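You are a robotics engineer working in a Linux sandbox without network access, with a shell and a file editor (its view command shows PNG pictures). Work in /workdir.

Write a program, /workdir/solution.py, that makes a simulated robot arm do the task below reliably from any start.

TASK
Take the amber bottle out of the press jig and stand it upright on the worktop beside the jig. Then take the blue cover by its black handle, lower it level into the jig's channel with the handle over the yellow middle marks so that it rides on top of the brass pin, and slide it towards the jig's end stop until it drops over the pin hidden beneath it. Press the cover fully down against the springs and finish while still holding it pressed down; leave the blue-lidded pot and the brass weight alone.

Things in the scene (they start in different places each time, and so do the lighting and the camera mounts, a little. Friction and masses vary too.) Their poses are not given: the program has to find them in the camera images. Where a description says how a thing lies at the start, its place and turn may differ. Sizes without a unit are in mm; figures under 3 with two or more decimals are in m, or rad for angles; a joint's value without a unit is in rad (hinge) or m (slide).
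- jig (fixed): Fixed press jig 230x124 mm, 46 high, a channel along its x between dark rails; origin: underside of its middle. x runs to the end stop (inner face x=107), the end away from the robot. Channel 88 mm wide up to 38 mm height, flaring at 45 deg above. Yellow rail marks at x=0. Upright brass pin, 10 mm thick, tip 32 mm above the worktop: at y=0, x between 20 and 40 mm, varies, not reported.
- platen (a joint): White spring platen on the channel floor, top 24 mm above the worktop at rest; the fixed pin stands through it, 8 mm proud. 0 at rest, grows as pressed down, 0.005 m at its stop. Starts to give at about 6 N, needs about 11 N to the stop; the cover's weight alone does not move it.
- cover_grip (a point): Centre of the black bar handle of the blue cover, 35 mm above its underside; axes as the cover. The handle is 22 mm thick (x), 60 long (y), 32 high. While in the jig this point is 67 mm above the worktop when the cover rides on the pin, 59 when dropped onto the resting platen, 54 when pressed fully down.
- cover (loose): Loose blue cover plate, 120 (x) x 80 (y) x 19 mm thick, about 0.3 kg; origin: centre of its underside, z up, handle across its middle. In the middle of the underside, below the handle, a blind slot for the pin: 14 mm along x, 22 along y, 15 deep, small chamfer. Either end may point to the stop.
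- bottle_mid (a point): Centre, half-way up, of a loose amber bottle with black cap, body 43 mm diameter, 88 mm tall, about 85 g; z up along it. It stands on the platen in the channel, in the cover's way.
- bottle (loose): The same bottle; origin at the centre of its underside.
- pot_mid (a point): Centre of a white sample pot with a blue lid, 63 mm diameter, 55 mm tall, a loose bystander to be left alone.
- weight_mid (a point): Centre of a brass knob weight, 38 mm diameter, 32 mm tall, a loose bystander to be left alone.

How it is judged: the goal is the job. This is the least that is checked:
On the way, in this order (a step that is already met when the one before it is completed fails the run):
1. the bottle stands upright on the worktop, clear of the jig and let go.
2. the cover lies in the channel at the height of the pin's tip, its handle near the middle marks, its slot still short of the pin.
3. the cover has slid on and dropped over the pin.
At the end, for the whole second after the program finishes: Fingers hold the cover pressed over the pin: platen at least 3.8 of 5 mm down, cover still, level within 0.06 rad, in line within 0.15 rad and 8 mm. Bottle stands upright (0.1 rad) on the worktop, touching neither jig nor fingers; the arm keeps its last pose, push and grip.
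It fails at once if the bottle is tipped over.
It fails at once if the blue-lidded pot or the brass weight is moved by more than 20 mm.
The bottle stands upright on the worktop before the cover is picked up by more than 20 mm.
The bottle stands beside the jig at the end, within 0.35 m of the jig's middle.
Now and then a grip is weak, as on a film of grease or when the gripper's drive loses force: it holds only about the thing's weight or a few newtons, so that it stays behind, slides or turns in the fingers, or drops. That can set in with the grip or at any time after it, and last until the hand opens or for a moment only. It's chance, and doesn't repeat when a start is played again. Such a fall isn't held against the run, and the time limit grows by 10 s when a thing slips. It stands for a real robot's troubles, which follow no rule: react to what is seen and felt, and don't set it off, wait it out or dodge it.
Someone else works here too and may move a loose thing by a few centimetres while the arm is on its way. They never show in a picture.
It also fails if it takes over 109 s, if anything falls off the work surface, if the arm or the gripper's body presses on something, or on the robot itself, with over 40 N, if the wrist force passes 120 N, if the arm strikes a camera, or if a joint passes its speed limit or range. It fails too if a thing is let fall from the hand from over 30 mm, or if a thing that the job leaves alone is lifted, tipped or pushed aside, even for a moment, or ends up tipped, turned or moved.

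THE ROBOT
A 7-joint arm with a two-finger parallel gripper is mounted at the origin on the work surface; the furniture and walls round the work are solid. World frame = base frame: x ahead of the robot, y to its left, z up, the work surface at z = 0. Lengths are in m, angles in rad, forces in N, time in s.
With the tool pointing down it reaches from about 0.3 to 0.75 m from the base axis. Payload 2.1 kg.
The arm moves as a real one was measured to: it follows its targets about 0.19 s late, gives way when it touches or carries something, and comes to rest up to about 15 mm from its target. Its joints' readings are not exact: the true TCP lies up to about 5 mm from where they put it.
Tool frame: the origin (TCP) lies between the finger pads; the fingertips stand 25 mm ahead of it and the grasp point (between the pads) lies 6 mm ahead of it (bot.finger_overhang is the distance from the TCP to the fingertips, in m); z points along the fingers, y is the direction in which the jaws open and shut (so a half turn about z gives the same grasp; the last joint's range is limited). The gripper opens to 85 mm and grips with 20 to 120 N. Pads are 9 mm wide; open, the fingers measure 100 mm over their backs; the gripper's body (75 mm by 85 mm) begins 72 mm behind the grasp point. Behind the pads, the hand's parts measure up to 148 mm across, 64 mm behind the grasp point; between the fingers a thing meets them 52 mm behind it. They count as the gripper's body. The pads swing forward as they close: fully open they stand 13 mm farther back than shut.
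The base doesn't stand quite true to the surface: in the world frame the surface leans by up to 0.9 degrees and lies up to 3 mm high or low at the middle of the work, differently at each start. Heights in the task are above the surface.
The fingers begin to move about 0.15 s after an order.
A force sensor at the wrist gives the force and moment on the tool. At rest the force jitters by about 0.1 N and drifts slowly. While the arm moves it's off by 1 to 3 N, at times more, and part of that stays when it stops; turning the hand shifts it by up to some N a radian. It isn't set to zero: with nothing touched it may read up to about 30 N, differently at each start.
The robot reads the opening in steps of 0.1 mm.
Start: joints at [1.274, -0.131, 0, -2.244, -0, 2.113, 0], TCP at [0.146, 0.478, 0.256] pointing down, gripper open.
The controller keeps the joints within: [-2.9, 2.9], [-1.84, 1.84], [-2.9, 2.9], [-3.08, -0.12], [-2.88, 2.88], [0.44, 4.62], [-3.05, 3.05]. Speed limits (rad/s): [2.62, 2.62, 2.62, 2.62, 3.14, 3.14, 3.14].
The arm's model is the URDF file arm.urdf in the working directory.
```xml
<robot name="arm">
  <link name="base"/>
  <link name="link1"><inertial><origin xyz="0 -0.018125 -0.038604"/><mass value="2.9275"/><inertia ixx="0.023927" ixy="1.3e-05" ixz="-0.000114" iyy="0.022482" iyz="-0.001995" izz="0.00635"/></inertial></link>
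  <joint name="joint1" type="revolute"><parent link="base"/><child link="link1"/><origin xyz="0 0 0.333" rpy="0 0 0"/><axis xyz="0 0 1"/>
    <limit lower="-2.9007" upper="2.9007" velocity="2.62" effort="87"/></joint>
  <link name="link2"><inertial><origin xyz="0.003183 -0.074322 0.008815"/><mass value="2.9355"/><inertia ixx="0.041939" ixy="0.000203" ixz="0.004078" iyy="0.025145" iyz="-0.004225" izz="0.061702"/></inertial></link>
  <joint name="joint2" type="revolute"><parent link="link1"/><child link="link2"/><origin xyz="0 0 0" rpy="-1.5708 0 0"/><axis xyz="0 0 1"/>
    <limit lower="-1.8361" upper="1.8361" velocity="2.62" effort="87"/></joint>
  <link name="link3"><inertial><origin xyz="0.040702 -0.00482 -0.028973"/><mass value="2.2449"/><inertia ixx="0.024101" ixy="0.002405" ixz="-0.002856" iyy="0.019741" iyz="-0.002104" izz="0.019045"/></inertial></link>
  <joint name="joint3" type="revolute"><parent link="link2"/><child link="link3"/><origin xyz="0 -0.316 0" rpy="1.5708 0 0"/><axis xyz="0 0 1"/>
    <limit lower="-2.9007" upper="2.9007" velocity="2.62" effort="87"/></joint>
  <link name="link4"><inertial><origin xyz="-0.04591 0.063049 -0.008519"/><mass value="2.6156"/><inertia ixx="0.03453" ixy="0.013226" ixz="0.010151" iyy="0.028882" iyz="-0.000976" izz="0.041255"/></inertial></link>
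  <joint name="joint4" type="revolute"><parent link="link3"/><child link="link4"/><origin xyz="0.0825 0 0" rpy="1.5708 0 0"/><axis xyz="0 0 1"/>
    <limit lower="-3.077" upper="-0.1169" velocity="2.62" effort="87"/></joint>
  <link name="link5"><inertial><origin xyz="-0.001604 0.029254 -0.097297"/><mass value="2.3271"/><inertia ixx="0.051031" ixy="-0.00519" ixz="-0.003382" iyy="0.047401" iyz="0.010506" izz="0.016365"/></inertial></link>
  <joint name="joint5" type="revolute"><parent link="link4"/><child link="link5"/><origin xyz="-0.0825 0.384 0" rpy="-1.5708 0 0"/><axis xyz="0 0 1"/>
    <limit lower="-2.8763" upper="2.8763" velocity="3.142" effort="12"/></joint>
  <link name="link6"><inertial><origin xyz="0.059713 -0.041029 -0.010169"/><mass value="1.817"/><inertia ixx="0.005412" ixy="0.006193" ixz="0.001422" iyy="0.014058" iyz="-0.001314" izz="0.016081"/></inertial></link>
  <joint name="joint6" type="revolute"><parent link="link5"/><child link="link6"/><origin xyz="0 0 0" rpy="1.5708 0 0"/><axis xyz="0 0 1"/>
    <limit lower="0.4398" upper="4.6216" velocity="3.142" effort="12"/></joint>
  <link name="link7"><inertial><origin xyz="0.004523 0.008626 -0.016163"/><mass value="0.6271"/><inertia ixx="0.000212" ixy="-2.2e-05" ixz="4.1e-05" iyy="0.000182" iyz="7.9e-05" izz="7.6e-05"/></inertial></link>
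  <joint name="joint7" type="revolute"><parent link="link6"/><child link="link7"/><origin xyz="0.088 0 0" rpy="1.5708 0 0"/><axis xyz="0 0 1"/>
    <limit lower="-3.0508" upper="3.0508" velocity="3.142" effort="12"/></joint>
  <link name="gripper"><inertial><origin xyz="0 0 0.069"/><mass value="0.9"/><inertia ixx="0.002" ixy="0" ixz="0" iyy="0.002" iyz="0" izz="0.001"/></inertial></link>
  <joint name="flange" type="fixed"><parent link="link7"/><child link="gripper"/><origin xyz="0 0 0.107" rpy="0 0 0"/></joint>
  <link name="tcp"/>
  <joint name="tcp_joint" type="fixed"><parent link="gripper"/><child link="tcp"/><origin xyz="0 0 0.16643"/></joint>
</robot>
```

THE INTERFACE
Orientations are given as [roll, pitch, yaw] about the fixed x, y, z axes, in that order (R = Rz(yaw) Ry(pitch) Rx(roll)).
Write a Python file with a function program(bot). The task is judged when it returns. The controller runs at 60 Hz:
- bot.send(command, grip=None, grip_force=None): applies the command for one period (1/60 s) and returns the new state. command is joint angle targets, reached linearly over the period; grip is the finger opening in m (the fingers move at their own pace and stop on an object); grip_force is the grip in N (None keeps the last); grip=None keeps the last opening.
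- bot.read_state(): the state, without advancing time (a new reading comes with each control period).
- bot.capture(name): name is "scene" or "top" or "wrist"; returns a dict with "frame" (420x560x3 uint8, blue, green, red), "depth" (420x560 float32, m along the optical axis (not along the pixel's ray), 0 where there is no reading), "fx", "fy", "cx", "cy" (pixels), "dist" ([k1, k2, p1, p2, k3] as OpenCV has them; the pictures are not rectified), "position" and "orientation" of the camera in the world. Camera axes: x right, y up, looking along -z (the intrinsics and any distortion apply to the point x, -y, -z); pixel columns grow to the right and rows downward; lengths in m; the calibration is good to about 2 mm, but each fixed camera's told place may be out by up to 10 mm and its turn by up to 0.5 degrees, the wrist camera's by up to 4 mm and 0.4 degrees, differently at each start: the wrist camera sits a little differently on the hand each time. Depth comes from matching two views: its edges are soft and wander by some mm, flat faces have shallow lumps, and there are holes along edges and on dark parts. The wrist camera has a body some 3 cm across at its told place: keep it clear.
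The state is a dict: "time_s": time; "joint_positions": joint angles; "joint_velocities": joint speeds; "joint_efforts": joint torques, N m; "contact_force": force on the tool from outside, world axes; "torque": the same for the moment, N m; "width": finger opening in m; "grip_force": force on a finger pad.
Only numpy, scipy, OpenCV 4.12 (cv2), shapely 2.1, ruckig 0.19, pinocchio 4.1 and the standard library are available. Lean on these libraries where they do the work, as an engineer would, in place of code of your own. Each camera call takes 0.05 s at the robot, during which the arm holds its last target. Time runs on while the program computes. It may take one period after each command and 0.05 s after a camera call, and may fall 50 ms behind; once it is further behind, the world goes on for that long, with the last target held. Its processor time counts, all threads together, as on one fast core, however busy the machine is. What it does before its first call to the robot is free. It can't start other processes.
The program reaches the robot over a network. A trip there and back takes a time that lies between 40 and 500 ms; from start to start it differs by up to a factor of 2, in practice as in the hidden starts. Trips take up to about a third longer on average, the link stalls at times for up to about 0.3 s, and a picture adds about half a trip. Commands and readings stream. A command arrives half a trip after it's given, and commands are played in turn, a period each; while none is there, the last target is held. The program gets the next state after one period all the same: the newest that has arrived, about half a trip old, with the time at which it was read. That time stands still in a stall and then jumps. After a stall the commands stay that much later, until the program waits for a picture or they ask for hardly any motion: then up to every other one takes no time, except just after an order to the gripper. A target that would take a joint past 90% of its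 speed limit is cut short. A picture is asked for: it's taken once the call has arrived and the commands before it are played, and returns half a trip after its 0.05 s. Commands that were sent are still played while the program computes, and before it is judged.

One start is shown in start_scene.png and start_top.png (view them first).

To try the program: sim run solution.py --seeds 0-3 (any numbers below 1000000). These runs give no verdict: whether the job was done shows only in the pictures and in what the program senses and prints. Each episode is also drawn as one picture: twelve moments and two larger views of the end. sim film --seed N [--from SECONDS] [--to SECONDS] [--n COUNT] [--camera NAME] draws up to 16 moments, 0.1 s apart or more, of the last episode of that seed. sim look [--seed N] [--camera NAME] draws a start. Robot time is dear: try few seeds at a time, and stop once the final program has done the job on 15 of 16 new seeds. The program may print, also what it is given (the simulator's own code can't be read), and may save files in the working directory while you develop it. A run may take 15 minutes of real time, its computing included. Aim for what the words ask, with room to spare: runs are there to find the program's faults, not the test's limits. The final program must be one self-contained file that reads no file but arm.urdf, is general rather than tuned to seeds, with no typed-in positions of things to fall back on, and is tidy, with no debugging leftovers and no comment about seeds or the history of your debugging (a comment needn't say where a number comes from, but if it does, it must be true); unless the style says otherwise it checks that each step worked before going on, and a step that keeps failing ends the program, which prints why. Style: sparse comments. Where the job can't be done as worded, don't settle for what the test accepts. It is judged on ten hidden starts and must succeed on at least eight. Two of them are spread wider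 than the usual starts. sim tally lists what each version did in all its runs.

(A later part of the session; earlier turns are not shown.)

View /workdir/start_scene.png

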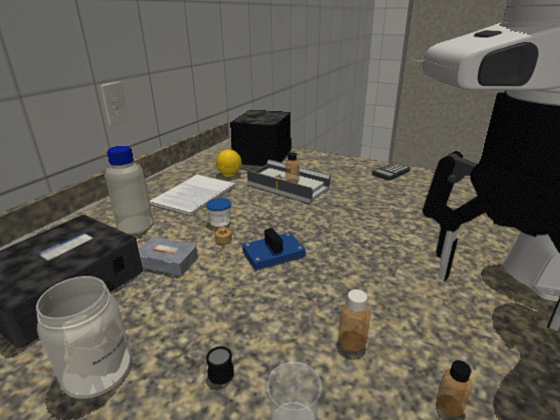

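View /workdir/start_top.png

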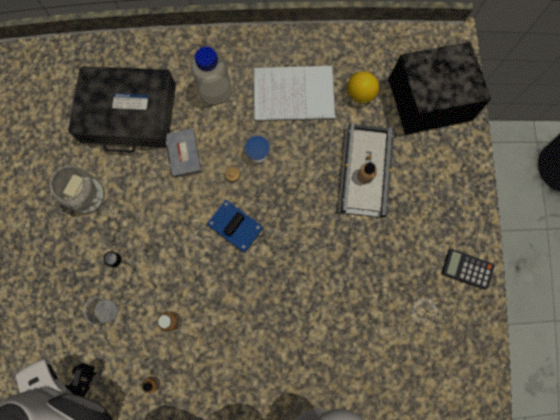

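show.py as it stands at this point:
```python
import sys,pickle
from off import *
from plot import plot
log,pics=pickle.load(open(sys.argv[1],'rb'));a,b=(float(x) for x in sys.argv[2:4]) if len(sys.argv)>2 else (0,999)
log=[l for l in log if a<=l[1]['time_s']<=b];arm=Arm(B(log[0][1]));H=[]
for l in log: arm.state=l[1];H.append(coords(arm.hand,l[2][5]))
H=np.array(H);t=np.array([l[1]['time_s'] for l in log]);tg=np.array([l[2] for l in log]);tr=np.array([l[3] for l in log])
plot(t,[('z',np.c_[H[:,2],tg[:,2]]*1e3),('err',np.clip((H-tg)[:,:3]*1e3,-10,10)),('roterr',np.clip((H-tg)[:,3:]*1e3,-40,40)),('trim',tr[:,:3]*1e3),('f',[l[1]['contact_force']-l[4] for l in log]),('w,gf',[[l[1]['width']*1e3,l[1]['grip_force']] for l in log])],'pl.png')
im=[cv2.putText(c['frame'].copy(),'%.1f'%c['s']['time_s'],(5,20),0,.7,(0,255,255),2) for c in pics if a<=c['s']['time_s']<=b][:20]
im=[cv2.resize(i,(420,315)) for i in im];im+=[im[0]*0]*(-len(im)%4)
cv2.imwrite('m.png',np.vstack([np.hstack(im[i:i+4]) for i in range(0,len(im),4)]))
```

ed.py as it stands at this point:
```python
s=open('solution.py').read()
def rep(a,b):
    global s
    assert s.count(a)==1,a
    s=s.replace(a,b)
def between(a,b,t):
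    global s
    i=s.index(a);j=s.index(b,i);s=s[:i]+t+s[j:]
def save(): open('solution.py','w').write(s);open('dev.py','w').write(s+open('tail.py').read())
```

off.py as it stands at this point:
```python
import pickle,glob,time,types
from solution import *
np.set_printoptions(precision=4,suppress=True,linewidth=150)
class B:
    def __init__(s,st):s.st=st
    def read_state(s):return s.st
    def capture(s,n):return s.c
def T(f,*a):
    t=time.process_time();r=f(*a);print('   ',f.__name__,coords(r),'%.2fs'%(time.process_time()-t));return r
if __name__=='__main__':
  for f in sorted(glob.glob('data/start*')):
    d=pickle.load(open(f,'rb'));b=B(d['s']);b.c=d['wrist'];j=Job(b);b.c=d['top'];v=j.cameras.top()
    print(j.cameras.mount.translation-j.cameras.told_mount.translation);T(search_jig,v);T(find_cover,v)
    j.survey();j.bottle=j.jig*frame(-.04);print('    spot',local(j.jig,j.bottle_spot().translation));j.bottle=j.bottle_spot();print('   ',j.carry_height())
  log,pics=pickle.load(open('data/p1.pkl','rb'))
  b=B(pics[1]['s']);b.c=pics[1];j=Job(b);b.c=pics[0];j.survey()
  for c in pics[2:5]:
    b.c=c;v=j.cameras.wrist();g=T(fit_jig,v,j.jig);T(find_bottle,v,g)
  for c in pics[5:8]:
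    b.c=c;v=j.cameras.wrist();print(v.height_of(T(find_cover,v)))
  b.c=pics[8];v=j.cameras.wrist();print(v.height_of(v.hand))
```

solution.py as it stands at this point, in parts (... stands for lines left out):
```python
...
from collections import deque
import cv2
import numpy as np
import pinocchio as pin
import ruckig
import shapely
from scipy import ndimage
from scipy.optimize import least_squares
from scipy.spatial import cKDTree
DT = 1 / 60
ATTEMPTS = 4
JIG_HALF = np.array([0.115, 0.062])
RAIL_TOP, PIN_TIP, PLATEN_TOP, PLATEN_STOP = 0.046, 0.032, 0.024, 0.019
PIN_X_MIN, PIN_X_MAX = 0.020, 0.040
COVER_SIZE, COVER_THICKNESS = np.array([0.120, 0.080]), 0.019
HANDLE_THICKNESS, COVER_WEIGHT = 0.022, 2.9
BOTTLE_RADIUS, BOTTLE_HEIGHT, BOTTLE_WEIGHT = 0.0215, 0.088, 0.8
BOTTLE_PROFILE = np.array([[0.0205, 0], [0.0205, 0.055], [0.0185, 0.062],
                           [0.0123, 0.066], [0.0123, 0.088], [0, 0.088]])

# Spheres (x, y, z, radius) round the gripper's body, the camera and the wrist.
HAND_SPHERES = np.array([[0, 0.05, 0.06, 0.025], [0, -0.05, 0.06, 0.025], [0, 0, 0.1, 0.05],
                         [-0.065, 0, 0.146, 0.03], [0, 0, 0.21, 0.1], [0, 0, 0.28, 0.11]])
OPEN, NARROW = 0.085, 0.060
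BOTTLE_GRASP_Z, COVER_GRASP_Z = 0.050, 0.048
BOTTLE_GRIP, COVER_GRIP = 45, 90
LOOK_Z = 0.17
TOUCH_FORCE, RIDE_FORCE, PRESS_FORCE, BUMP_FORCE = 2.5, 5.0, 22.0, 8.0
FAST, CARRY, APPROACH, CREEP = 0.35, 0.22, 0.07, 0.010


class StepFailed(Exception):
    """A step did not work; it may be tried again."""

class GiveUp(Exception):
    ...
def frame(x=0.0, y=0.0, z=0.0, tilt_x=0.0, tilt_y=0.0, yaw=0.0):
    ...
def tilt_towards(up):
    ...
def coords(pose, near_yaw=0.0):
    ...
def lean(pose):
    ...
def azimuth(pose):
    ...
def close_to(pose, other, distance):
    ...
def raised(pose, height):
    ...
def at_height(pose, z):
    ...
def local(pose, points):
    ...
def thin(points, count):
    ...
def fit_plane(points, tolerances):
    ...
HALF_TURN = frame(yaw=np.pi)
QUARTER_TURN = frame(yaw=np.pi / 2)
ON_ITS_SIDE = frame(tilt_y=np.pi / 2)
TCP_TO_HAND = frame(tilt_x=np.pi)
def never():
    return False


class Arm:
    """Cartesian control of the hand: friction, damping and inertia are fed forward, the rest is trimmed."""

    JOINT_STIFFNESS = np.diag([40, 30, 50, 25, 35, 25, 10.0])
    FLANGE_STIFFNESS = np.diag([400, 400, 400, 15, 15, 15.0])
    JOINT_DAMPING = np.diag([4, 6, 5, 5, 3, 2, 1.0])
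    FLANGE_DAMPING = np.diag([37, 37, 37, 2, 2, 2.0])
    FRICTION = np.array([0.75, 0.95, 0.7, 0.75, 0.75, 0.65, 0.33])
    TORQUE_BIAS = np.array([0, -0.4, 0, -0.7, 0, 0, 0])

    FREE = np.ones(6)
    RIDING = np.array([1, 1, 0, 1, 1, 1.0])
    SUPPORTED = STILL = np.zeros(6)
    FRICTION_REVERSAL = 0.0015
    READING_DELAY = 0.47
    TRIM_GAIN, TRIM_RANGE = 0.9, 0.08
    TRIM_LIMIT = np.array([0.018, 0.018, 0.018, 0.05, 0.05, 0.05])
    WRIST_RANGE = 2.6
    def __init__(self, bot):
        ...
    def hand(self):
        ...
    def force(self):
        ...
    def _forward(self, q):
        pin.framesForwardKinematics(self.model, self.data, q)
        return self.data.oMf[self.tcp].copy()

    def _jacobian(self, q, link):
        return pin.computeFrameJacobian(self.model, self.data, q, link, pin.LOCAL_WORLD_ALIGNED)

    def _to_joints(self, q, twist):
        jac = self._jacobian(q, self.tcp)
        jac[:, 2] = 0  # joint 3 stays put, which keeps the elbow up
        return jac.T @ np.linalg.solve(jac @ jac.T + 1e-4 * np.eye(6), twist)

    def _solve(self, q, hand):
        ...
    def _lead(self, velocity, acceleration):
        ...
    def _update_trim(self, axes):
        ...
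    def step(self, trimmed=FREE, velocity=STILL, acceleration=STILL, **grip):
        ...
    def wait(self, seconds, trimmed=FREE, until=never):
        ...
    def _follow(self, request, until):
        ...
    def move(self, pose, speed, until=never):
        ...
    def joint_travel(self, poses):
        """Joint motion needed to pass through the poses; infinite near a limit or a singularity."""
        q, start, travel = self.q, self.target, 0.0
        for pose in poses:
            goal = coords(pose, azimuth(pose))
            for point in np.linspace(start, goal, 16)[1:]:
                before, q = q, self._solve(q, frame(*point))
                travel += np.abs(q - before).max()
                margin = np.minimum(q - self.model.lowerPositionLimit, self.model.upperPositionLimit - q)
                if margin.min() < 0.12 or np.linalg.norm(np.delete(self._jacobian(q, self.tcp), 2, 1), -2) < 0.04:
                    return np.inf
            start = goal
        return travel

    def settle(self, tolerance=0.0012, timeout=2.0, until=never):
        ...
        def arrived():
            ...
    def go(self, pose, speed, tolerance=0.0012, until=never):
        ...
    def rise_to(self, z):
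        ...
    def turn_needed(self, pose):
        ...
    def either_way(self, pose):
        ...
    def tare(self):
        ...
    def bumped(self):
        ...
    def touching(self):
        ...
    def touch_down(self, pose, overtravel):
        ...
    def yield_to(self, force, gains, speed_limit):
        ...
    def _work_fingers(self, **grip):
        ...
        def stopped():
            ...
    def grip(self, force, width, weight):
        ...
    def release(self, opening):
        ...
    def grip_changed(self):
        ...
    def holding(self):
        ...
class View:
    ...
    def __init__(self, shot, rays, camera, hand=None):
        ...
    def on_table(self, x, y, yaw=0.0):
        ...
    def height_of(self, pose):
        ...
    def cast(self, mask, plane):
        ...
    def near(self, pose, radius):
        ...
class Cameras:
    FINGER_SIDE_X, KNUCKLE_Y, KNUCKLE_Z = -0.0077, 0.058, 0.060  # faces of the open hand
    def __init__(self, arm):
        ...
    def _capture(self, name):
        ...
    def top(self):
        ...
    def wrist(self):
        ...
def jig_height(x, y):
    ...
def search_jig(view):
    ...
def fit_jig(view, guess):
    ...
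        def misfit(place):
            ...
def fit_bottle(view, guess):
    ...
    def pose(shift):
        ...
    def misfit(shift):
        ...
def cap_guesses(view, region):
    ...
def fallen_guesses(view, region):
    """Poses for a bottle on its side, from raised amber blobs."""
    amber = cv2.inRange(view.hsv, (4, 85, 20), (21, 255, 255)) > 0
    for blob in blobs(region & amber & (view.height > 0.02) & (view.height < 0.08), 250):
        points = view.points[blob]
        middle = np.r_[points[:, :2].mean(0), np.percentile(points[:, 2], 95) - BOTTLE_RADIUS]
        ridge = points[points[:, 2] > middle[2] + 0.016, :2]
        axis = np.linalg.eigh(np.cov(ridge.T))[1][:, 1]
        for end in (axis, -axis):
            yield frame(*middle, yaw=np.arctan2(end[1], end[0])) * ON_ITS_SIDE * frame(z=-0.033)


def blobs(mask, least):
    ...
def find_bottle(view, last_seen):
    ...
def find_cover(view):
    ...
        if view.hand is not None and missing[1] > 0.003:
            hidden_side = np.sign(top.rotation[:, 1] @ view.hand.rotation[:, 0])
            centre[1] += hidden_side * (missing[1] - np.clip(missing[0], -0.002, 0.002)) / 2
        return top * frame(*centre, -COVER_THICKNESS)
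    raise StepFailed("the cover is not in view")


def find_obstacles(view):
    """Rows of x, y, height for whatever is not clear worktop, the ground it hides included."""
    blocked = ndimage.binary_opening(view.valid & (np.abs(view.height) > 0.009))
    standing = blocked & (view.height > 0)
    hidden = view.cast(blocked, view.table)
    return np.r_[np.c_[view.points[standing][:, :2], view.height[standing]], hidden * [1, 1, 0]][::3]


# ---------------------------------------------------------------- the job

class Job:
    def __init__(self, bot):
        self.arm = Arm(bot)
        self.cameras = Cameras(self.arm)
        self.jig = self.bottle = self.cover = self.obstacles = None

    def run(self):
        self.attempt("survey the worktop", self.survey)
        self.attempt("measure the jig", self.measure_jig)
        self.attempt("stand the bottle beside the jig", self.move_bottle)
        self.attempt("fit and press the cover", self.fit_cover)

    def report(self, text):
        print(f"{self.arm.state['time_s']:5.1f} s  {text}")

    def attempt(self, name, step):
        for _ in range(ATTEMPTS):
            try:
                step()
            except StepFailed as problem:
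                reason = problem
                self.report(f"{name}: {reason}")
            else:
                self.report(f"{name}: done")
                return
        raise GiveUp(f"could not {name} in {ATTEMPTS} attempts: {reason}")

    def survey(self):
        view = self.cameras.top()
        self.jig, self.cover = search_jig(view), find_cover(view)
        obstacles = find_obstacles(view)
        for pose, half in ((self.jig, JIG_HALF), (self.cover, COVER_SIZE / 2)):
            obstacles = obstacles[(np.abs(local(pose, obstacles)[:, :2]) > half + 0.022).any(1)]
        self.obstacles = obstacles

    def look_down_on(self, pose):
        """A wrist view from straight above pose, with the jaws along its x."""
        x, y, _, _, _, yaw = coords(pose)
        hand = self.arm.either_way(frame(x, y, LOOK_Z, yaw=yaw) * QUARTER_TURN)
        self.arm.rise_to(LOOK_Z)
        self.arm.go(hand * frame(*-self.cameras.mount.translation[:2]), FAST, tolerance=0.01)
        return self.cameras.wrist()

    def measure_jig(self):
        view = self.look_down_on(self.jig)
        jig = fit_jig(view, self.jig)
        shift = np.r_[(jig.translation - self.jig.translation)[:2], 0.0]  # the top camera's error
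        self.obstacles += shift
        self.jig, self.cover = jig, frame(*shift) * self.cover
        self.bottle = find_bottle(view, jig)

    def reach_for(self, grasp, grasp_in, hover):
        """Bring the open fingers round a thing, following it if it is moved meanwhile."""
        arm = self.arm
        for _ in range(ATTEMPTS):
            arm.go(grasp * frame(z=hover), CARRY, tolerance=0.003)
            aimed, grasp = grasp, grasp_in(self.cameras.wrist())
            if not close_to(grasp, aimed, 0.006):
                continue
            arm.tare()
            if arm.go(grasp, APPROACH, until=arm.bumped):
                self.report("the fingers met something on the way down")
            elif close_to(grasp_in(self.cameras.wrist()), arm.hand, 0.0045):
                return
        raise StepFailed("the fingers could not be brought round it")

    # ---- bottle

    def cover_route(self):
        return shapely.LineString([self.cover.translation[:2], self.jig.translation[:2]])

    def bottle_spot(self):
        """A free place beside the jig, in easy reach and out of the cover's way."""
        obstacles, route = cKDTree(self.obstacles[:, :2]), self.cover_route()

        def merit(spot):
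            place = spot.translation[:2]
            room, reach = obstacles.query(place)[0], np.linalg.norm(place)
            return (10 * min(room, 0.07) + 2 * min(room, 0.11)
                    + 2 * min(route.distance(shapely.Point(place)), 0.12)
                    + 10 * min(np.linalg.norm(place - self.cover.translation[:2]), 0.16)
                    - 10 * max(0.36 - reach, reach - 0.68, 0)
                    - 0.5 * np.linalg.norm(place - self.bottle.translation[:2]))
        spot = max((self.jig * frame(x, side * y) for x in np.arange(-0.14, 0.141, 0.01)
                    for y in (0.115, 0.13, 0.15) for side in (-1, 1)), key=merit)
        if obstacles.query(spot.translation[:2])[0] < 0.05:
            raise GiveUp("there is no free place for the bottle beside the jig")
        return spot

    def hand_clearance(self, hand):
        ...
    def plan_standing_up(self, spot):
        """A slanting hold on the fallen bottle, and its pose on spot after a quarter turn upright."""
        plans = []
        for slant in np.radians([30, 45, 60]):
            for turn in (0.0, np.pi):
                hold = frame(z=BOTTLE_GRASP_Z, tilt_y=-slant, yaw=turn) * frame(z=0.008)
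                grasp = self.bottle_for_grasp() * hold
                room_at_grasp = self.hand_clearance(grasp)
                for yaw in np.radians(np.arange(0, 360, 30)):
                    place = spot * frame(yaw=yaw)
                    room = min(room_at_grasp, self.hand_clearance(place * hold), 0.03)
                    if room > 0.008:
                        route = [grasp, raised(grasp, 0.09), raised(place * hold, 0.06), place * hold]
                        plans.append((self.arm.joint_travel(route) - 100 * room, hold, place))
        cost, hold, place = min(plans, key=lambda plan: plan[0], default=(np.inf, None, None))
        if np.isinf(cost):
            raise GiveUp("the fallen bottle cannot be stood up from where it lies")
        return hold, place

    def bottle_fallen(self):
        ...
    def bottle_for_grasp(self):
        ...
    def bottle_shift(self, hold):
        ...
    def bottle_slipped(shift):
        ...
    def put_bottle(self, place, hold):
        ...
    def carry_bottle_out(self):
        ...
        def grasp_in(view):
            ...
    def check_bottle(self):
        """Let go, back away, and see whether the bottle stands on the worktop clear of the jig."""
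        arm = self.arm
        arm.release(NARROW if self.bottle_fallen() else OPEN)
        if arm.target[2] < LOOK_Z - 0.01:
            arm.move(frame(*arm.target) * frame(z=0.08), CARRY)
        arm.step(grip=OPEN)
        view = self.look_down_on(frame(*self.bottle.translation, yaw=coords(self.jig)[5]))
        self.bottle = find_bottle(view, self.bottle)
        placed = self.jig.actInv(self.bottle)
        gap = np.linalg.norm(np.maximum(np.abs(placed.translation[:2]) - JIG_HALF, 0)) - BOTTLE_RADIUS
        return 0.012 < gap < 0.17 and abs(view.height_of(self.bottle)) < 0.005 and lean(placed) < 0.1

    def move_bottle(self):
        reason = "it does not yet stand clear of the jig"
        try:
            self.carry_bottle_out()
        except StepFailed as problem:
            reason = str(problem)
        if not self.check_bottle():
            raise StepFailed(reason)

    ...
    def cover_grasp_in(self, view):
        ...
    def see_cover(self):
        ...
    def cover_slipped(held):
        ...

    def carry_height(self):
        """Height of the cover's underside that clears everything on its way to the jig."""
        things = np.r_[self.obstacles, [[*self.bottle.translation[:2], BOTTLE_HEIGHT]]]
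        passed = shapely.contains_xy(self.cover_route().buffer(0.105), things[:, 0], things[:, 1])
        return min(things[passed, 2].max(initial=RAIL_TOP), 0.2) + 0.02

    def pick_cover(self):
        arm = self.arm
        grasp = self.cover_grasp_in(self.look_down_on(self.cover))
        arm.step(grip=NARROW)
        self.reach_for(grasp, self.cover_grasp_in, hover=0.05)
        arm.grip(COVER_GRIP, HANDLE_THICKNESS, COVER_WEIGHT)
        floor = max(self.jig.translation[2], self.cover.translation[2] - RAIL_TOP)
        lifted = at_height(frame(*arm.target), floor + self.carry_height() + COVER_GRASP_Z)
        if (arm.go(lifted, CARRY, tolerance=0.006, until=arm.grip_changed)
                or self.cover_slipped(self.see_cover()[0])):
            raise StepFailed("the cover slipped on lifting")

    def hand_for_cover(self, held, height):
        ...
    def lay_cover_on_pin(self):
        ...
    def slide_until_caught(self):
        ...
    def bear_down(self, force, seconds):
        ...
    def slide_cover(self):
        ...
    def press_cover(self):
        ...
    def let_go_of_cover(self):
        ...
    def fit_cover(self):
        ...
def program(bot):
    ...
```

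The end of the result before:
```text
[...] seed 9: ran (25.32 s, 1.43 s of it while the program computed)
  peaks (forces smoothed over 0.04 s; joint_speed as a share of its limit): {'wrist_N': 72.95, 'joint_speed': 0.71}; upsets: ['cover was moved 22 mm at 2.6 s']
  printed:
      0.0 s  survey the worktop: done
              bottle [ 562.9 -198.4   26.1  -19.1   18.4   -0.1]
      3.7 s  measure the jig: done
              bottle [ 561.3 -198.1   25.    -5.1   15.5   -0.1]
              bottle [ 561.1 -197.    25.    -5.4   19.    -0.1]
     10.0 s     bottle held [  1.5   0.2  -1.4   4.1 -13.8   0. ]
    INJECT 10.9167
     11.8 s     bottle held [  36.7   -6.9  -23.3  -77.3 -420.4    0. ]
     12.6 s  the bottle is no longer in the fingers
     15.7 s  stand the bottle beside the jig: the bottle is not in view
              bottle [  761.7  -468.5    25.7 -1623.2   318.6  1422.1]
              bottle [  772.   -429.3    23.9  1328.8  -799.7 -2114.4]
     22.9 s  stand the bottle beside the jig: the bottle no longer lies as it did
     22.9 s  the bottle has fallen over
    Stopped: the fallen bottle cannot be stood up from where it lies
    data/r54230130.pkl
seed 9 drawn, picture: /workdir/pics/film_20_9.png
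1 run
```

```bash
cd /workdir; python3 show.py data/r54230130.pkl 9 26; sim film --seed 9 --from 11 --to 24 --n 16 --camera top
```

View /workdir/m.png

View /workdir/pics/film_20_9.png

```text
picture: /workdir/pics/part_1_9.png
```

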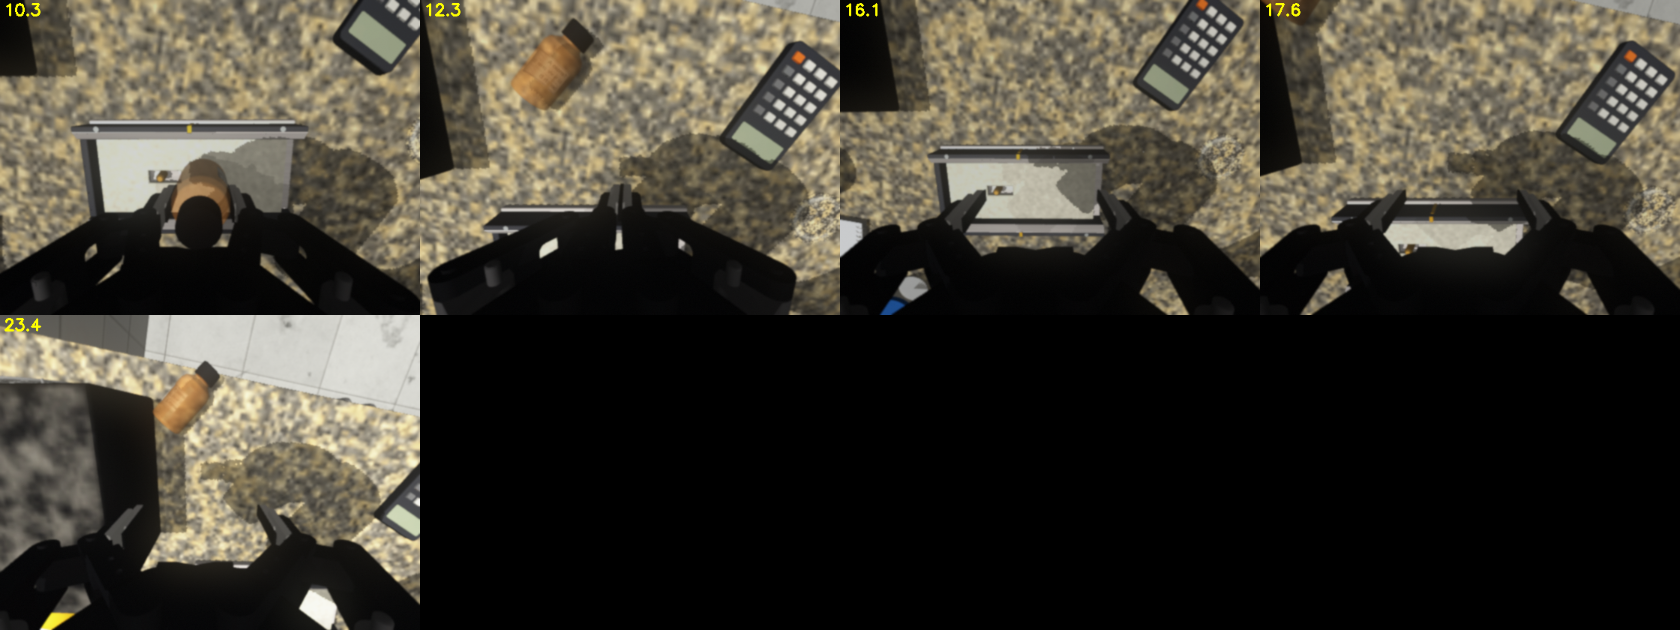

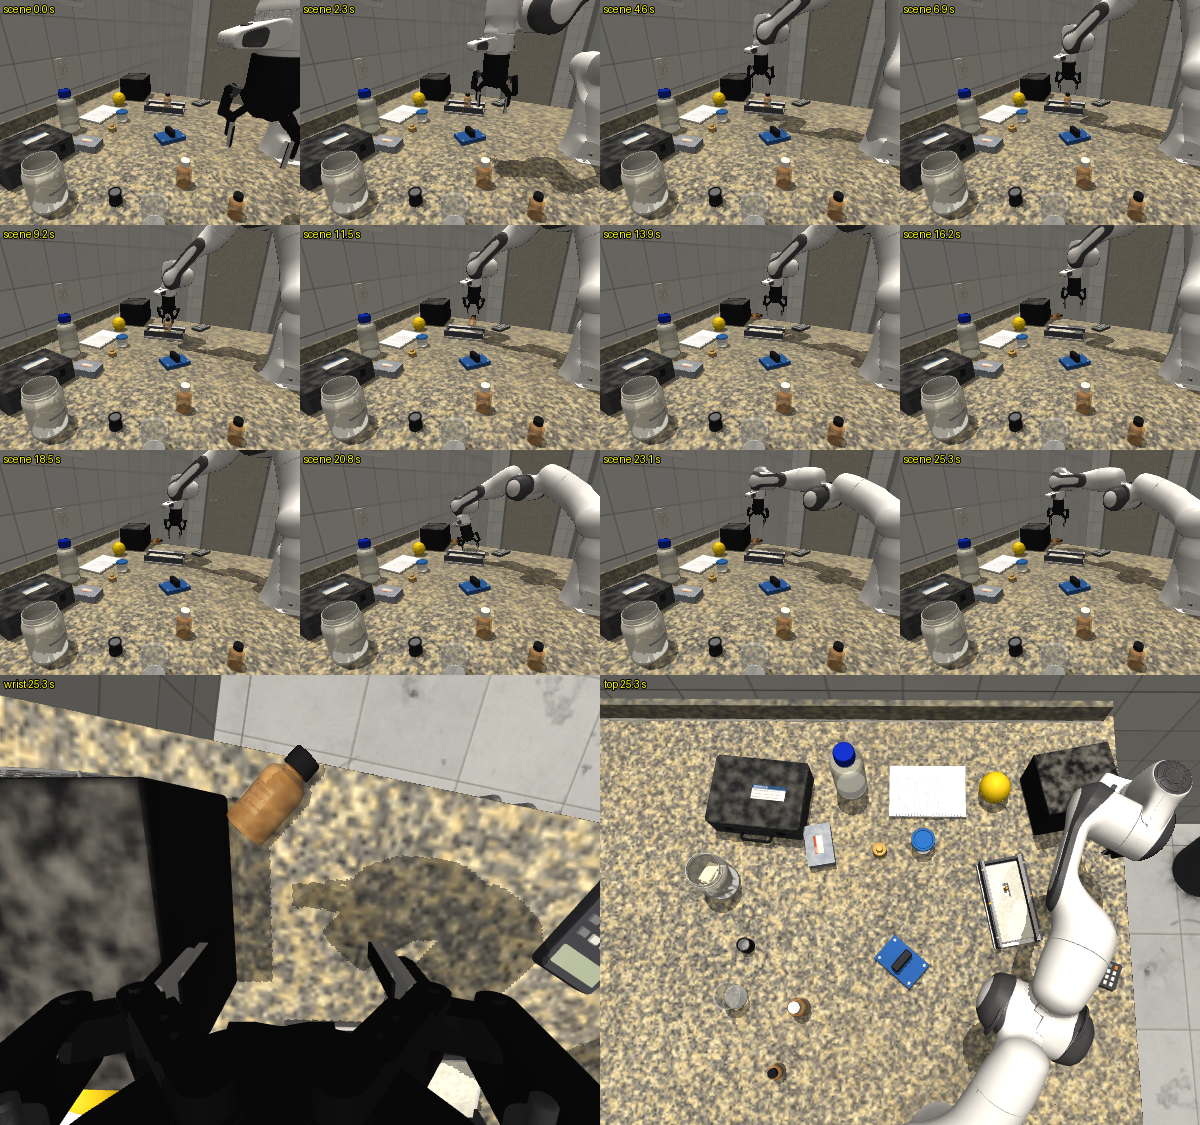

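```bash
cd /workdir; python3 - <<'E'
from ed import *
rep("LOOK_Z = 0.17\n","LOOK_Z, SEARCH_Z, MIN_REACH, MAX_REACH = 0.17, 0.32, 0.28, 0.72\n")
between("    def look_down_on","    def measure_jig",'''    def tallest_along(self, start, end, width):
        """Height of the tallest bystander within width of the straight way between two poses."""
        way = shapely.LineString([start.translation[:2], end.translation[:2]]).buffer(width)
        x, y, height = self.obstacles.T
        return height[shapely.contains_xy(way, x, y)].max(initial=0.0)

    def look_down_on(self, pose, z=LOOK_Z):
        """A wrist view from above pose, or as near as the arm reaches, with the jaws along its x."""
        arm = self.arm
        x, y, _, _, _, yaw = coords(pose)
        hand = arm.either_way(frame(x, y, yaw=yaw) * QUARTER_TURN) * frame(*-self.cameras.mount.translation[:2])
        reach = np.linalg.norm(hand.translation)
        hand.translation = hand.translation * np.clip(reach, MIN_REACH, MAX_REACH) / reach
        z = max(z, self.tallest_along(arm.hand, hand, 0.08) + 0.05)
        arm.rise_to(z)
        arm.go(at_height(hand, z), FAST, tolerance=0.01)
        return self.cameras.wrist()

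    def look_for(self, pose, find):
        """Apply find to a view of pose, or to a wider view if that fails."""
        try:
            return find(self.look_down_on(pose))
        except StepFailed:
            return find(self.look_down_on(pose, SEARCH_Z))

''')
rep('''        obstacles = find_obstacles(view)
''','''        obstacles = find_obstacles(view, self.arm.hand)
''')
between("def find_obstacles","# ------",'''def find_obstacles(view, hand):
    """Rows of x, y, height for all but clear worktop: hidden ground at 0, the drop past its edge below 0."""
    blocked = ndimage.binary_opening(view.valid & (np.abs(view.height) > 0.009))
    things = np.c_[view.points[blocked][:, :2], view.height[blocked]]
    ground = np.c_[view.cast(blocked, view.table)[:, :2], np.minimum(things[:, 2], 0)]
    robot = shapely.LineString([(0, 0), hand.translation[:2]]).buffer(0.16)
    on_robot = shapely.contains_xy(robot, things[:, 0], things[:, 1]) & (things[:, 2] > 0.11)
    return np.r_[things[(things[:, 2] > 0) & ~on_robot], ground][::3]


''')
between("    def cover_route","        spot = max(",'''    def bottle_spot(self):
        """A free place beside the jig: in easy reach, out of the cover's way, away from the worktop's edge."""
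        obstacles = cKDTree(self.obstacles[:, :2])
        edges = cKDTree(self.obstacles[self.obstacles[:, 2] < -0.1, :2])

        def merit(spot):
            place = spot.translation[:2]
            room, reach = obstacles.query(place)[0], np.linalg.norm(place)
            return (15 * min(room, 0.07) + 2 * min(room, 0.11) + min(edges.query(place)[0], 0.3)
                    + 5 * min(self.off_cover_route(spot), 0.125)
                    + 15 * min(np.linalg.norm(place - self.cover.translation[:2]), 0.17)
                    - 15 * max(0.36 - reach, reach - 0.68, 0)
                    - np.linalg.norm(place - self.bottle.translation[:2]))
''')
rep("    # ---- bottle\n\n",'''    # ---- bottle

    def off_cover_route(self, pose):
        route = shapely.LineString([self.cover.translation[:2], self.jig.translation[:2]])
        return route.distance(shapely.Point(pose.translation[:2]))

''')
between("        things = np.r_[self.obstacles, [[*self","    def pick_cover",'''        bottle = BOTTLE_HEIGHT if self.off_cover_route(self.bottle) < 0.105 else 0.0
        return max(RAIL_TOP, bottle, self.tallest_along(self.cover, self.jig, 0.1)) + 0.02

''')
rep("self.cover_grasp_in(self.look_down_on(self.cover))","self.look_for(self.cover, self.cover_grasp_in)")
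between("        view = self.look_down_on(frame(*self.bottle","    def move_bottle",'''        last_seen = frame(*self.bottle.translation, yaw=coords(self.jig)[5])
        self.bottle = self.look_for(last_seen, lambda view: find_bottle(view, last_seen))
        placed = self.jig.actInv(self.bottle)
        gap = np.linalg.norm(np.maximum(np.abs(placed.translation[:2]) - JIG_HALF, 0)) - BOTTLE_RADIUS
        return 0.012 < gap < 0.17 and abs(placed.translation[2]) < 0.007 and lean(placed) < 0.15

''')
rep('''        for end in (axis, -axis):
            yield frame(*middle, yaw=np.arctan2(end[1], end[0])) * ON_ITS_SIDE * frame(z=-0.033)
''','''        either_end = [frame(*middle, yaw=np.arctan2(y, x)) * ON_ITS_SIDE for x, y in (axis, -axis)]
        yield max(either_end, key=lambda pose: (view.near(pose * frame(z=0.046), 0.012)
                                                & (view.points[..., 2] > middle[2])).sum()) * frame(z=-0.033)
''')
rep("    def attempt(self, name, step):","    def attempt(self, name, step):")
save()
E
for t in 0.75 -0.75; do (cat dev.py; cat <<E

_pb=Job.put_bottle
def _p(s,place,hold):
    if not hasattr(s,'once'):
        s.once=1;print('INJECT');_pb(s,place*frame(z=.015,yaw=.6)*frame(tilt_y=$t),hold)
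    else:_pb(s,place,hold)
Job.put_bottle=_p
E
) > inj_t$t.py; done
sim run inj_t0.75.py --seeds 10; sim run inj_t-0.75.py --seeds 5
```

```text
seed 10: ran (23.25 s, 1.08 s of it while the program computed)
  peaks (forces smoothed over 0.04 s; joint_speed as a share of its limit): {'wrist_N': 3.92, 'joint_speed': 0.71}
  printed:
      0.0 s  survey the worktop: done
              bottle [ 534.9 -174.1   24.9    1.     3.9   -0. ]
      3.5 s  measure the jig: done
              bottle [ 532.8 -172.9   24.4   10.7   -0.3   -0. ]
              bottle [ 532.6 -172.    24.4    8.4   -2.4   -0. ]
      9.4 s     bottle held [  1.6  -0.4  -1.4  -5.8 -13.3   0. ]
    INJECT
     11.0 s     bottle held [  1.6  -0.1  -1.4  -2.4 -13.3  -0. ]
              bottle [  478.5  -278.     23.4  -705.1 -1404.6  2676.3]
     21.3 s  stand the bottle beside the jig: it does not yet stand clear of the jig
     21.3 s  the bottle has fallen over
    Stopped: the fallen bottle cannot be stood up from where it lies
    data/r85658117.pkl
seed 10 drawn, picture: /workdir/pics/film_21_10.png
1 run
seed 5: stopped at 20.69 s: the arm or the gripper's body pressed on something with over 40 N (gripper body on bottle_c0) (20.69 s, 0.68 s of it while the program computed)
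  peaks (forces smoothed over 0.04 s; joint_speed as a share of its limit): {'wrist_N': 49.87, 'joint_speed': 0.67}
  printed:
      0.0 s  survey the worktop: done
              bottle [ 426.9 -175.4   20.5    3.    12.4    0. ]
      3.5 s  measure the jig: done
              bottle [ 424.9 -174.8   19.9    7.5    7.6    0. ]
              bottle [ 425.1 -173.8   19.7   11.     4.3    0. ]
      9.2 s     bottle held [  1.9   0.4  -1.    2.5 -11.4   0. ]
    INJECT
     11.4 s     bottle held [  1.9   0.6  -1.    5.7 -11.1   0. ]
     17.3 s  no firm support was felt under the bottle
    data/r18834404.pkl
seed 5 drawn, picture: /workdir/pics/film_22_5.png
1 run
```

```bash
cd /workdir; python3 show.py data/r85658117.pkl 9 26; sim film --seed 5 --from 15 --to 20.6 --n 16 --camera wrist; cp pics/part_*_5.png p5.png
cat > off2.py <<'E'
from off import *
log,pics=pickle.load(open('data/r85658117.pkl','rb'))
b=B(pics[0]['s']);b.c=pics[0];j=Job(b);b.c=pics[1];j.survey();b.c=pics[2];j.jig=fit_jig(j.cameras.wrist(),j.jig)
b.c=pics[-1];j.bottle=find_bottle(j.cameras.wrist(),frame(.48,-.28));j.arm.q=log[-1][0];j.arm.target=log[-1][2]
print(coords(j.jig),local(j.jig,j.bottle.translation),j.bottle.rotation[:,2]);spot=j.bottle_spot();print(coords(spot))
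for sl in (0,15,30,45,60):
  for turn in (0,np.pi):
    hold=frame(z=.05,tilt_y=-np.radians(90-sl),yaw=turn)*frame(z=.008);g=j.bottle_for_grasp()*hold
    print(sl,turn,coords(g),j.hand_clearance(g),j.arm.joint_travel([g]))
    print('  ',np.array([[j.hand_clearance(spot*frame(yaw=y)*hold),j.arm.joint_travel([g,raised(g,.09),raised(spot*frame(yaw=y)*hold,.06)])] for y in np.radians(np.arange(0,360,30))]).T.round(3))
E
python3 off2.py
```

View /workdir/p5.png

```text
picture: /workdir/pics/part_2_5.png
[ 0.5702 -0.1798  0.0006 -0.0049  0.0049 -0.2321] [-0.0667 -0.1168  0.0219] [-0.8937  0.4487 -0.0008]
[ 0.4854 -0.2779  0.0015 -0.0049  0.0049 -0.2321]
0 0 [ 0.4338 -0.2556  0.0314 -0.0004 -0.0008  2.6763] 0.02025022178186113 inf
   [[-0.008 -0.008 -0.057 -0.044  0.015 -0.014 -0.1   -0.051 -0.081 -0.051 -0.043 -0.011]
 [   inf    inf    inf    inf    inf    inf    inf    inf    inf    inf    inf    inf]]
0 3.141592653589793 [ 0.4338 -0.2556  0.0314 -0.0004 -0.0008 -0.4653] 0.02025022178186111 1.691190948989581
   [[-0.008 -0.008 -0.057 -0.044  0.015 -0.014 -0.1   -0.051 -0.081 -0.051 -0.043 -0.011]
 [ 5.666  4.3    3.625  3.496    inf    inf    inf    inf  3.491  3.694  4.433  5.899]]
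15 0 [ 0.432  -0.2546  0.0311 -0.1178 -0.2347  2.6763] 0.017218309257734314 4.626492287594016
   [[ 0.001  0.018 -0.016 -0.002  0.031  0.001 -0.088 -0.048 -0.038 -0.027 -0.02  -0.002]
 [   inf    inf    inf    inf    inf    inf    inf    inf    inf    inf    inf    inf]]
15 3.141592653589793 [ 0.432  -0.2546  0.0311 -0.1178 -0.2347 -0.4653] 0.017218309257734328 1.6101421894100008
   [[ 0.001  0.018 -0.004 -0.002  0.031  0.001 -0.088 -0.048 -0.038 -0.027 -0.02  -0.002]
 [ 5.36   4.28   3.762  3.66     inf    inf    inf    inf  3.75   3.91   4.494    inf]]
30 0 [ 0.4302 -0.2538  0.0303 -0.2353 -0.4687  2.6763] 0.0167364598511398 inf
   [[ 0.014  0.038  0.025  0.036  0.047  0.024 -0.047 -0.024  0.007 -0.004  0.012  0.015]
 [   inf    inf    inf    inf    inf    inf    inf    inf    inf    inf    inf    inf]]
30 3.141592653589793 [ 0.4302 -0.2538  0.0303 -0.2353 -0.4687 -0.4653] 0.016736459851139765 inf
   [[ 0.014  0.038  0.039  0.043  0.047  0.024 -0.047 -0.024  0.012  0.013  0.012  0.015]
 [   inf    inf    inf    inf    inf    inf    inf    inf    inf    inf    inf    inf]]
45 0 [ 0.4288 -0.253   0.029  -0.3528 -0.7027  2.6763] 0.01910857083137437 inf
   [[0.028 0.042 0.064 0.065 0.063 0.041 0.024 0.028 0.028 0.028 0.028 0.028]
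 [  inf   inf   inf   inf   inf   inf   inf   inf   inf   inf   inf   inf]]
45 3.141592653589793 [ 0.4288 -0.253   0.029  -0.3528 -0.7027 -0.4653] 0.019108570831374384 inf
   [[0.028 0.042 0.064 0.065 0.063 0.041 0.024 0.028 0.028 0.028 0.028 0.028]
 [  inf   inf   inf   inf   inf   inf   inf   inf   inf   inf   inf   inf]]
60 0 [ 0.4276 -0.2525  0.0273 -0.4702 -0.9366  2.6763] 0.023779197817732967 inf
   [[0.039 0.046 0.065 0.081 0.066 0.047 0.039 0.038 0.039 0.043 0.038 0.038]
 [  inf   inf   inf   inf   inf   inf   inf   inf   inf   inf   inf   inf]]
60 3.141592653589793 [ 0.4276 -0.2525  0.0273 -0.4702 -0.9366 -0.4653] 0.023779197817732953 inf
   [[0.039 0.046 0.065 0.081 0.066 0.047 0.039 0.038 0.039 0.043 0.038 0.038]
 [  inf   inf   inf   inf   inf   inf   inf   inf   inf   inf   inf   inf]]
```

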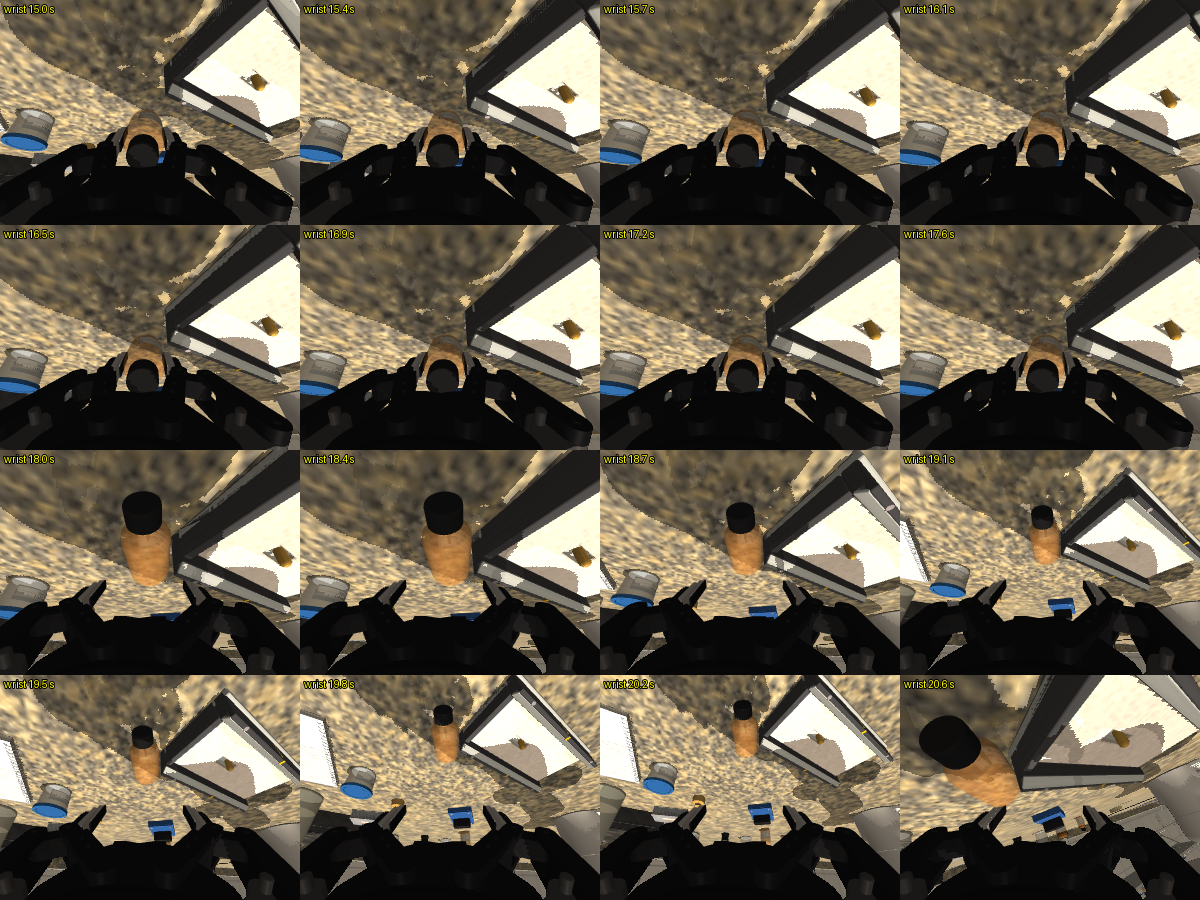

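```bash
cd /workdir; python3 - <<'E'
from ed import *
between("    def _to_joints","    def _lead",'''    def _to_joints(self, q, twist, offset=0.0):
        """Joint motion for a twist; the spare freedom keeps offset + motion small in joints 3 and 5."""
        left, gains, right = np.linalg.svd(self._jacobian(q, self.tcp))
        motion, spare = right[:6].T @ (gains / (gains ** 2 + 1e-4) * (left.T @ twist)), right[6]
        weighted = self.POSTURE_WEIGHTS * spare
        return motion - spare * (weighted @ (offset + motion)) / (weighted @ spare + 1e-3)

    def _solve(self, q, hand):
        q, goal = q.copy(), hand * TCP_TO_HAND
        for _ in range(2):
            now = self._forward(q)
            error = np.r_[goal.translation - now.translation, pin.log3(goal.rotation @ now.rotation.T)]
            q += self._to_joints(q, error, q)
        return q

''')
rep("    FRICTION_REVERSAL =","    POSTURE_WEIGHTS = np.array([0, 0, 1, 0, 0.3, 0, 0])\n    FRICTION_REVERSAL =")
rep('''                travel += np.abs(q - before).max()
''','''                stride = np.abs(q - before).max()
                travel += stride
''')
rep("margin.min() < 0.12 or np.linalg.norm(np.delete(self._jacobian(q, self.tcp), 2, 1), -2) < 0.04","margin.min() < 0.12 or stride > 0.35 or np.linalg.norm(self._jacobian(q, self.tcp), -2) < 0.05")
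rep("[30, 45, 60]","[30, 45, 60, 72]")
save()
E
cat > off3.py <<'E'
from off import *
log,pics=pickle.load(open('data/r85658117.pkl','rb'))
b=B(pics[0]['s']);b.c=pics[0];j=Job(b);b.c=pics[1];j.survey();b.c=pics[2];j.jig=fit_jig(j.cameras.wrist(),j.jig)
j.arm.q=log[-1][0];j.arm.target=log[-1][2]
for xy in ((.48,-.29),(.55,0),(.38,-.05),(.65,-.05)):
  for y in range(0,360,45):
    j.bottle=frame(*xy,.022,yaw=np.radians(y))*ON_ITS_SIDE*frame(z=-.05);t=time.process_time()
    try: h,p=j.plan_standing_up(j.bottle_spot());print(xy,y,round(np.degrees(lean(h))),coords(p*h),round(time.process_time()-t,2))
    except GiveUp: print(xy,y,'no')
E
export OMP_NUM_THREADS=1; python3 off3.py; python3 armsim.py "[('solution',{})]"
```

```text
(0.48, -0.29) 0 72 [ 0.4392 -0.2734  0.0541  1.1998  0.3626  1.8578] 0.44
(0.48, -0.29) 45 72 [ 0.4492 -0.2729  0.0541  0.3581 -1.1982  0.2938] 0.41
(0.48, -0.29) 90 72 [ 0.5486 -0.3157  0.0538  1.2176 -0.2863  1.336 ] 0.44
(0.48, -0.29) 135 72 [ 0.5486 -0.3157  0.0538  1.2176 -0.2863 -1.8056] 0.33
(0.48, -0.29) 180 72 [ 0.5486 -0.3157  0.0538  1.2176 -0.2863 -1.8056] 0.54
(0.48, -0.29) 225 45 [ 0.4993 -0.2758  0.057  -0.5765  0.5435  0.8152] 0.55
(0.48, -0.29) 270 45 [ 0.4967 -0.2744  0.057  -0.7694  0.1848  1.3402] 0.69
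(0.48, -0.29) 315 45 [ 0.4506 -0.2643  0.0572 -0.5765  0.5435 -2.3264] 0.5
(0.55, 0) 0 60 [ 0.6698 -0.0812  0.0536 -0.7211 -0.7591 -0.7517] 0.34
(0.55, 0) 45 45 [ 0.6735 -0.0915  0.0553  0.7593 -0.1765  1.3372] 0.37
(0.55, 0) 90 45 [ 0.6735 -0.0915  0.0553  0.7593 -0.1765  1.3372] 0.61
(0.55, 0) 135 30 [ 0.6719 -0.0832  0.0565 -0.3635 -0.3766 -0.7539] 0.47
(0.55, 0) 180 72 [ 0.6692 -0.0808  0.0521 -0.8637 -0.9124  2.3909] 0.36
(0.55, 0) 225 45 [ 0.6761 -0.0805  0.0552 -0.7694  0.1848  1.3402] 0.42
(0.55, 0) 270 45 [ 0.6761 -0.0805  0.0552 -0.7694  0.1848  1.3402] 0.42
(0.55, 0) 315 60 [ 0.6698 -0.0812  0.0536 -0.7211 -0.7591  2.3899] 0.43
(0.38, -0.05) 0 60 [ 0.403  -0.2643  0.0558  0.7572 -0.7133  0.8149] 0.42
(0.38, -0.05) 45 30 [ 0.4069 -0.2631  0.0587  0.5046 -0.1159  1.3377] 0.59
(0.38, -0.05) 90 72 [ 0.4026 -0.2648  0.0543  0.9096 -0.857   0.8149] 0.64
(0.38, -0.05) 135 no
(0.38, -0.05) 180 no
(0.38, -0.05) 225 30 [ 0.6721 -0.0889  0.0566  0.3762 -0.3542  0.815 ] 0.49
(0.38, -0.05) 270 45 [ 0.6761 -0.0805  0.0552 -0.7694  0.1848  1.3402] 0.56
(0.38, -0.05) 315 60 [ 0.4128 -0.264   0.0558  0.7153  0.7652 -0.7597] 0.55
(0.65, -0.05) 0 72 [ 0.6692 -0.0808  0.0521 -0.8637 -0.9124 -0.7507] 0.26
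(0.65, -0.05) 45 72 [ 0.6692 -0.0808  0.0521 -0.8637 -0.9124 -0.7507] 0.32
(0.65, -0.05) 90 72 [ 0.6692 -0.0808  0.0521 -0.8637 -0.9124 -0.7507] 0.27
(0.65, -0.05) 135 30 [ 0.6719 -0.0832  0.0565 -0.3635 -0.3766 -0.7539] 0.5
(0.65, -0.05) 180 72 [ 0.6692 -0.0808  0.0521 -0.8637 -0.9124  2.3909] 0.34
(0.65, -0.05) 225 60 [ 0.6698 -0.0812  0.0536 -0.7211 -0.7591  2.3899] 0.32
(0.65, -0.05) 270 60 [ 0.6732 -0.0927  0.0536  1.0139 -0.2374 -1.805 ] 0.33
(0.65, -0.05) 315 72 [ 0.6692 -0.0808  0.0521 -0.8637 -0.9124  2.3909] 0.3
t_hover t_desc maxlat overshoot endlat endz endrot
multiprocessing.pool.RemoteTraceback: 
"""
Traceback (most recent call last):
  File "/workdir/armsim.py", line 36, in run
    arm.go(P*S.frame(.065,0,.11),.35,.01);arm.wait(.3);t0=b.t
    ~~~~~~^^^^^^^^^^^^^^^^^^^^^^^^^^^^^^^
  File "/workdir/solution.py", line 287, in go
    return self.move(pose, speed, until) or self.settle(tolerance, until=until)
           ~~~~~~~~~^^^^^^^^^^^^^^^^^^^^
  File "/workdir/solution.py", line 254, in move
    if not self._follow(request, until):
           ~~~~~~~~~~~~^^^^^^^^^^^^^^^^
  File "/workdir/solution.py", line 239, in _follow
    self.step(self.FREE, velocity, acceleration)
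    ~~~~~~~~~^^^^^^^^^^^^^^^^^^^^^^^^^^^^^^^^^^^
  File "/workdir/solution.py", line 218, in step
    self.recent_grips.append(self.state["grip_force"])
                             ~~~~~~~~~~^^^^^^^^^^^^^^
KeyError: 'grip_force'
"""

The above exception was the direct cause of the following exception:

Traceback (most recent call last):
  File "/workdir/armsim.py", line 45, in <module>
    with Pool(4) as p:o=np.vstack(p.map(run,[(mod,par,s) for s in range(16)]))
                                  ~~~~~^^^^^^^^^^^^^^^^^^^^^^^^^^^^^^^^^^^^^^
KeyError: 'grip_force'
```

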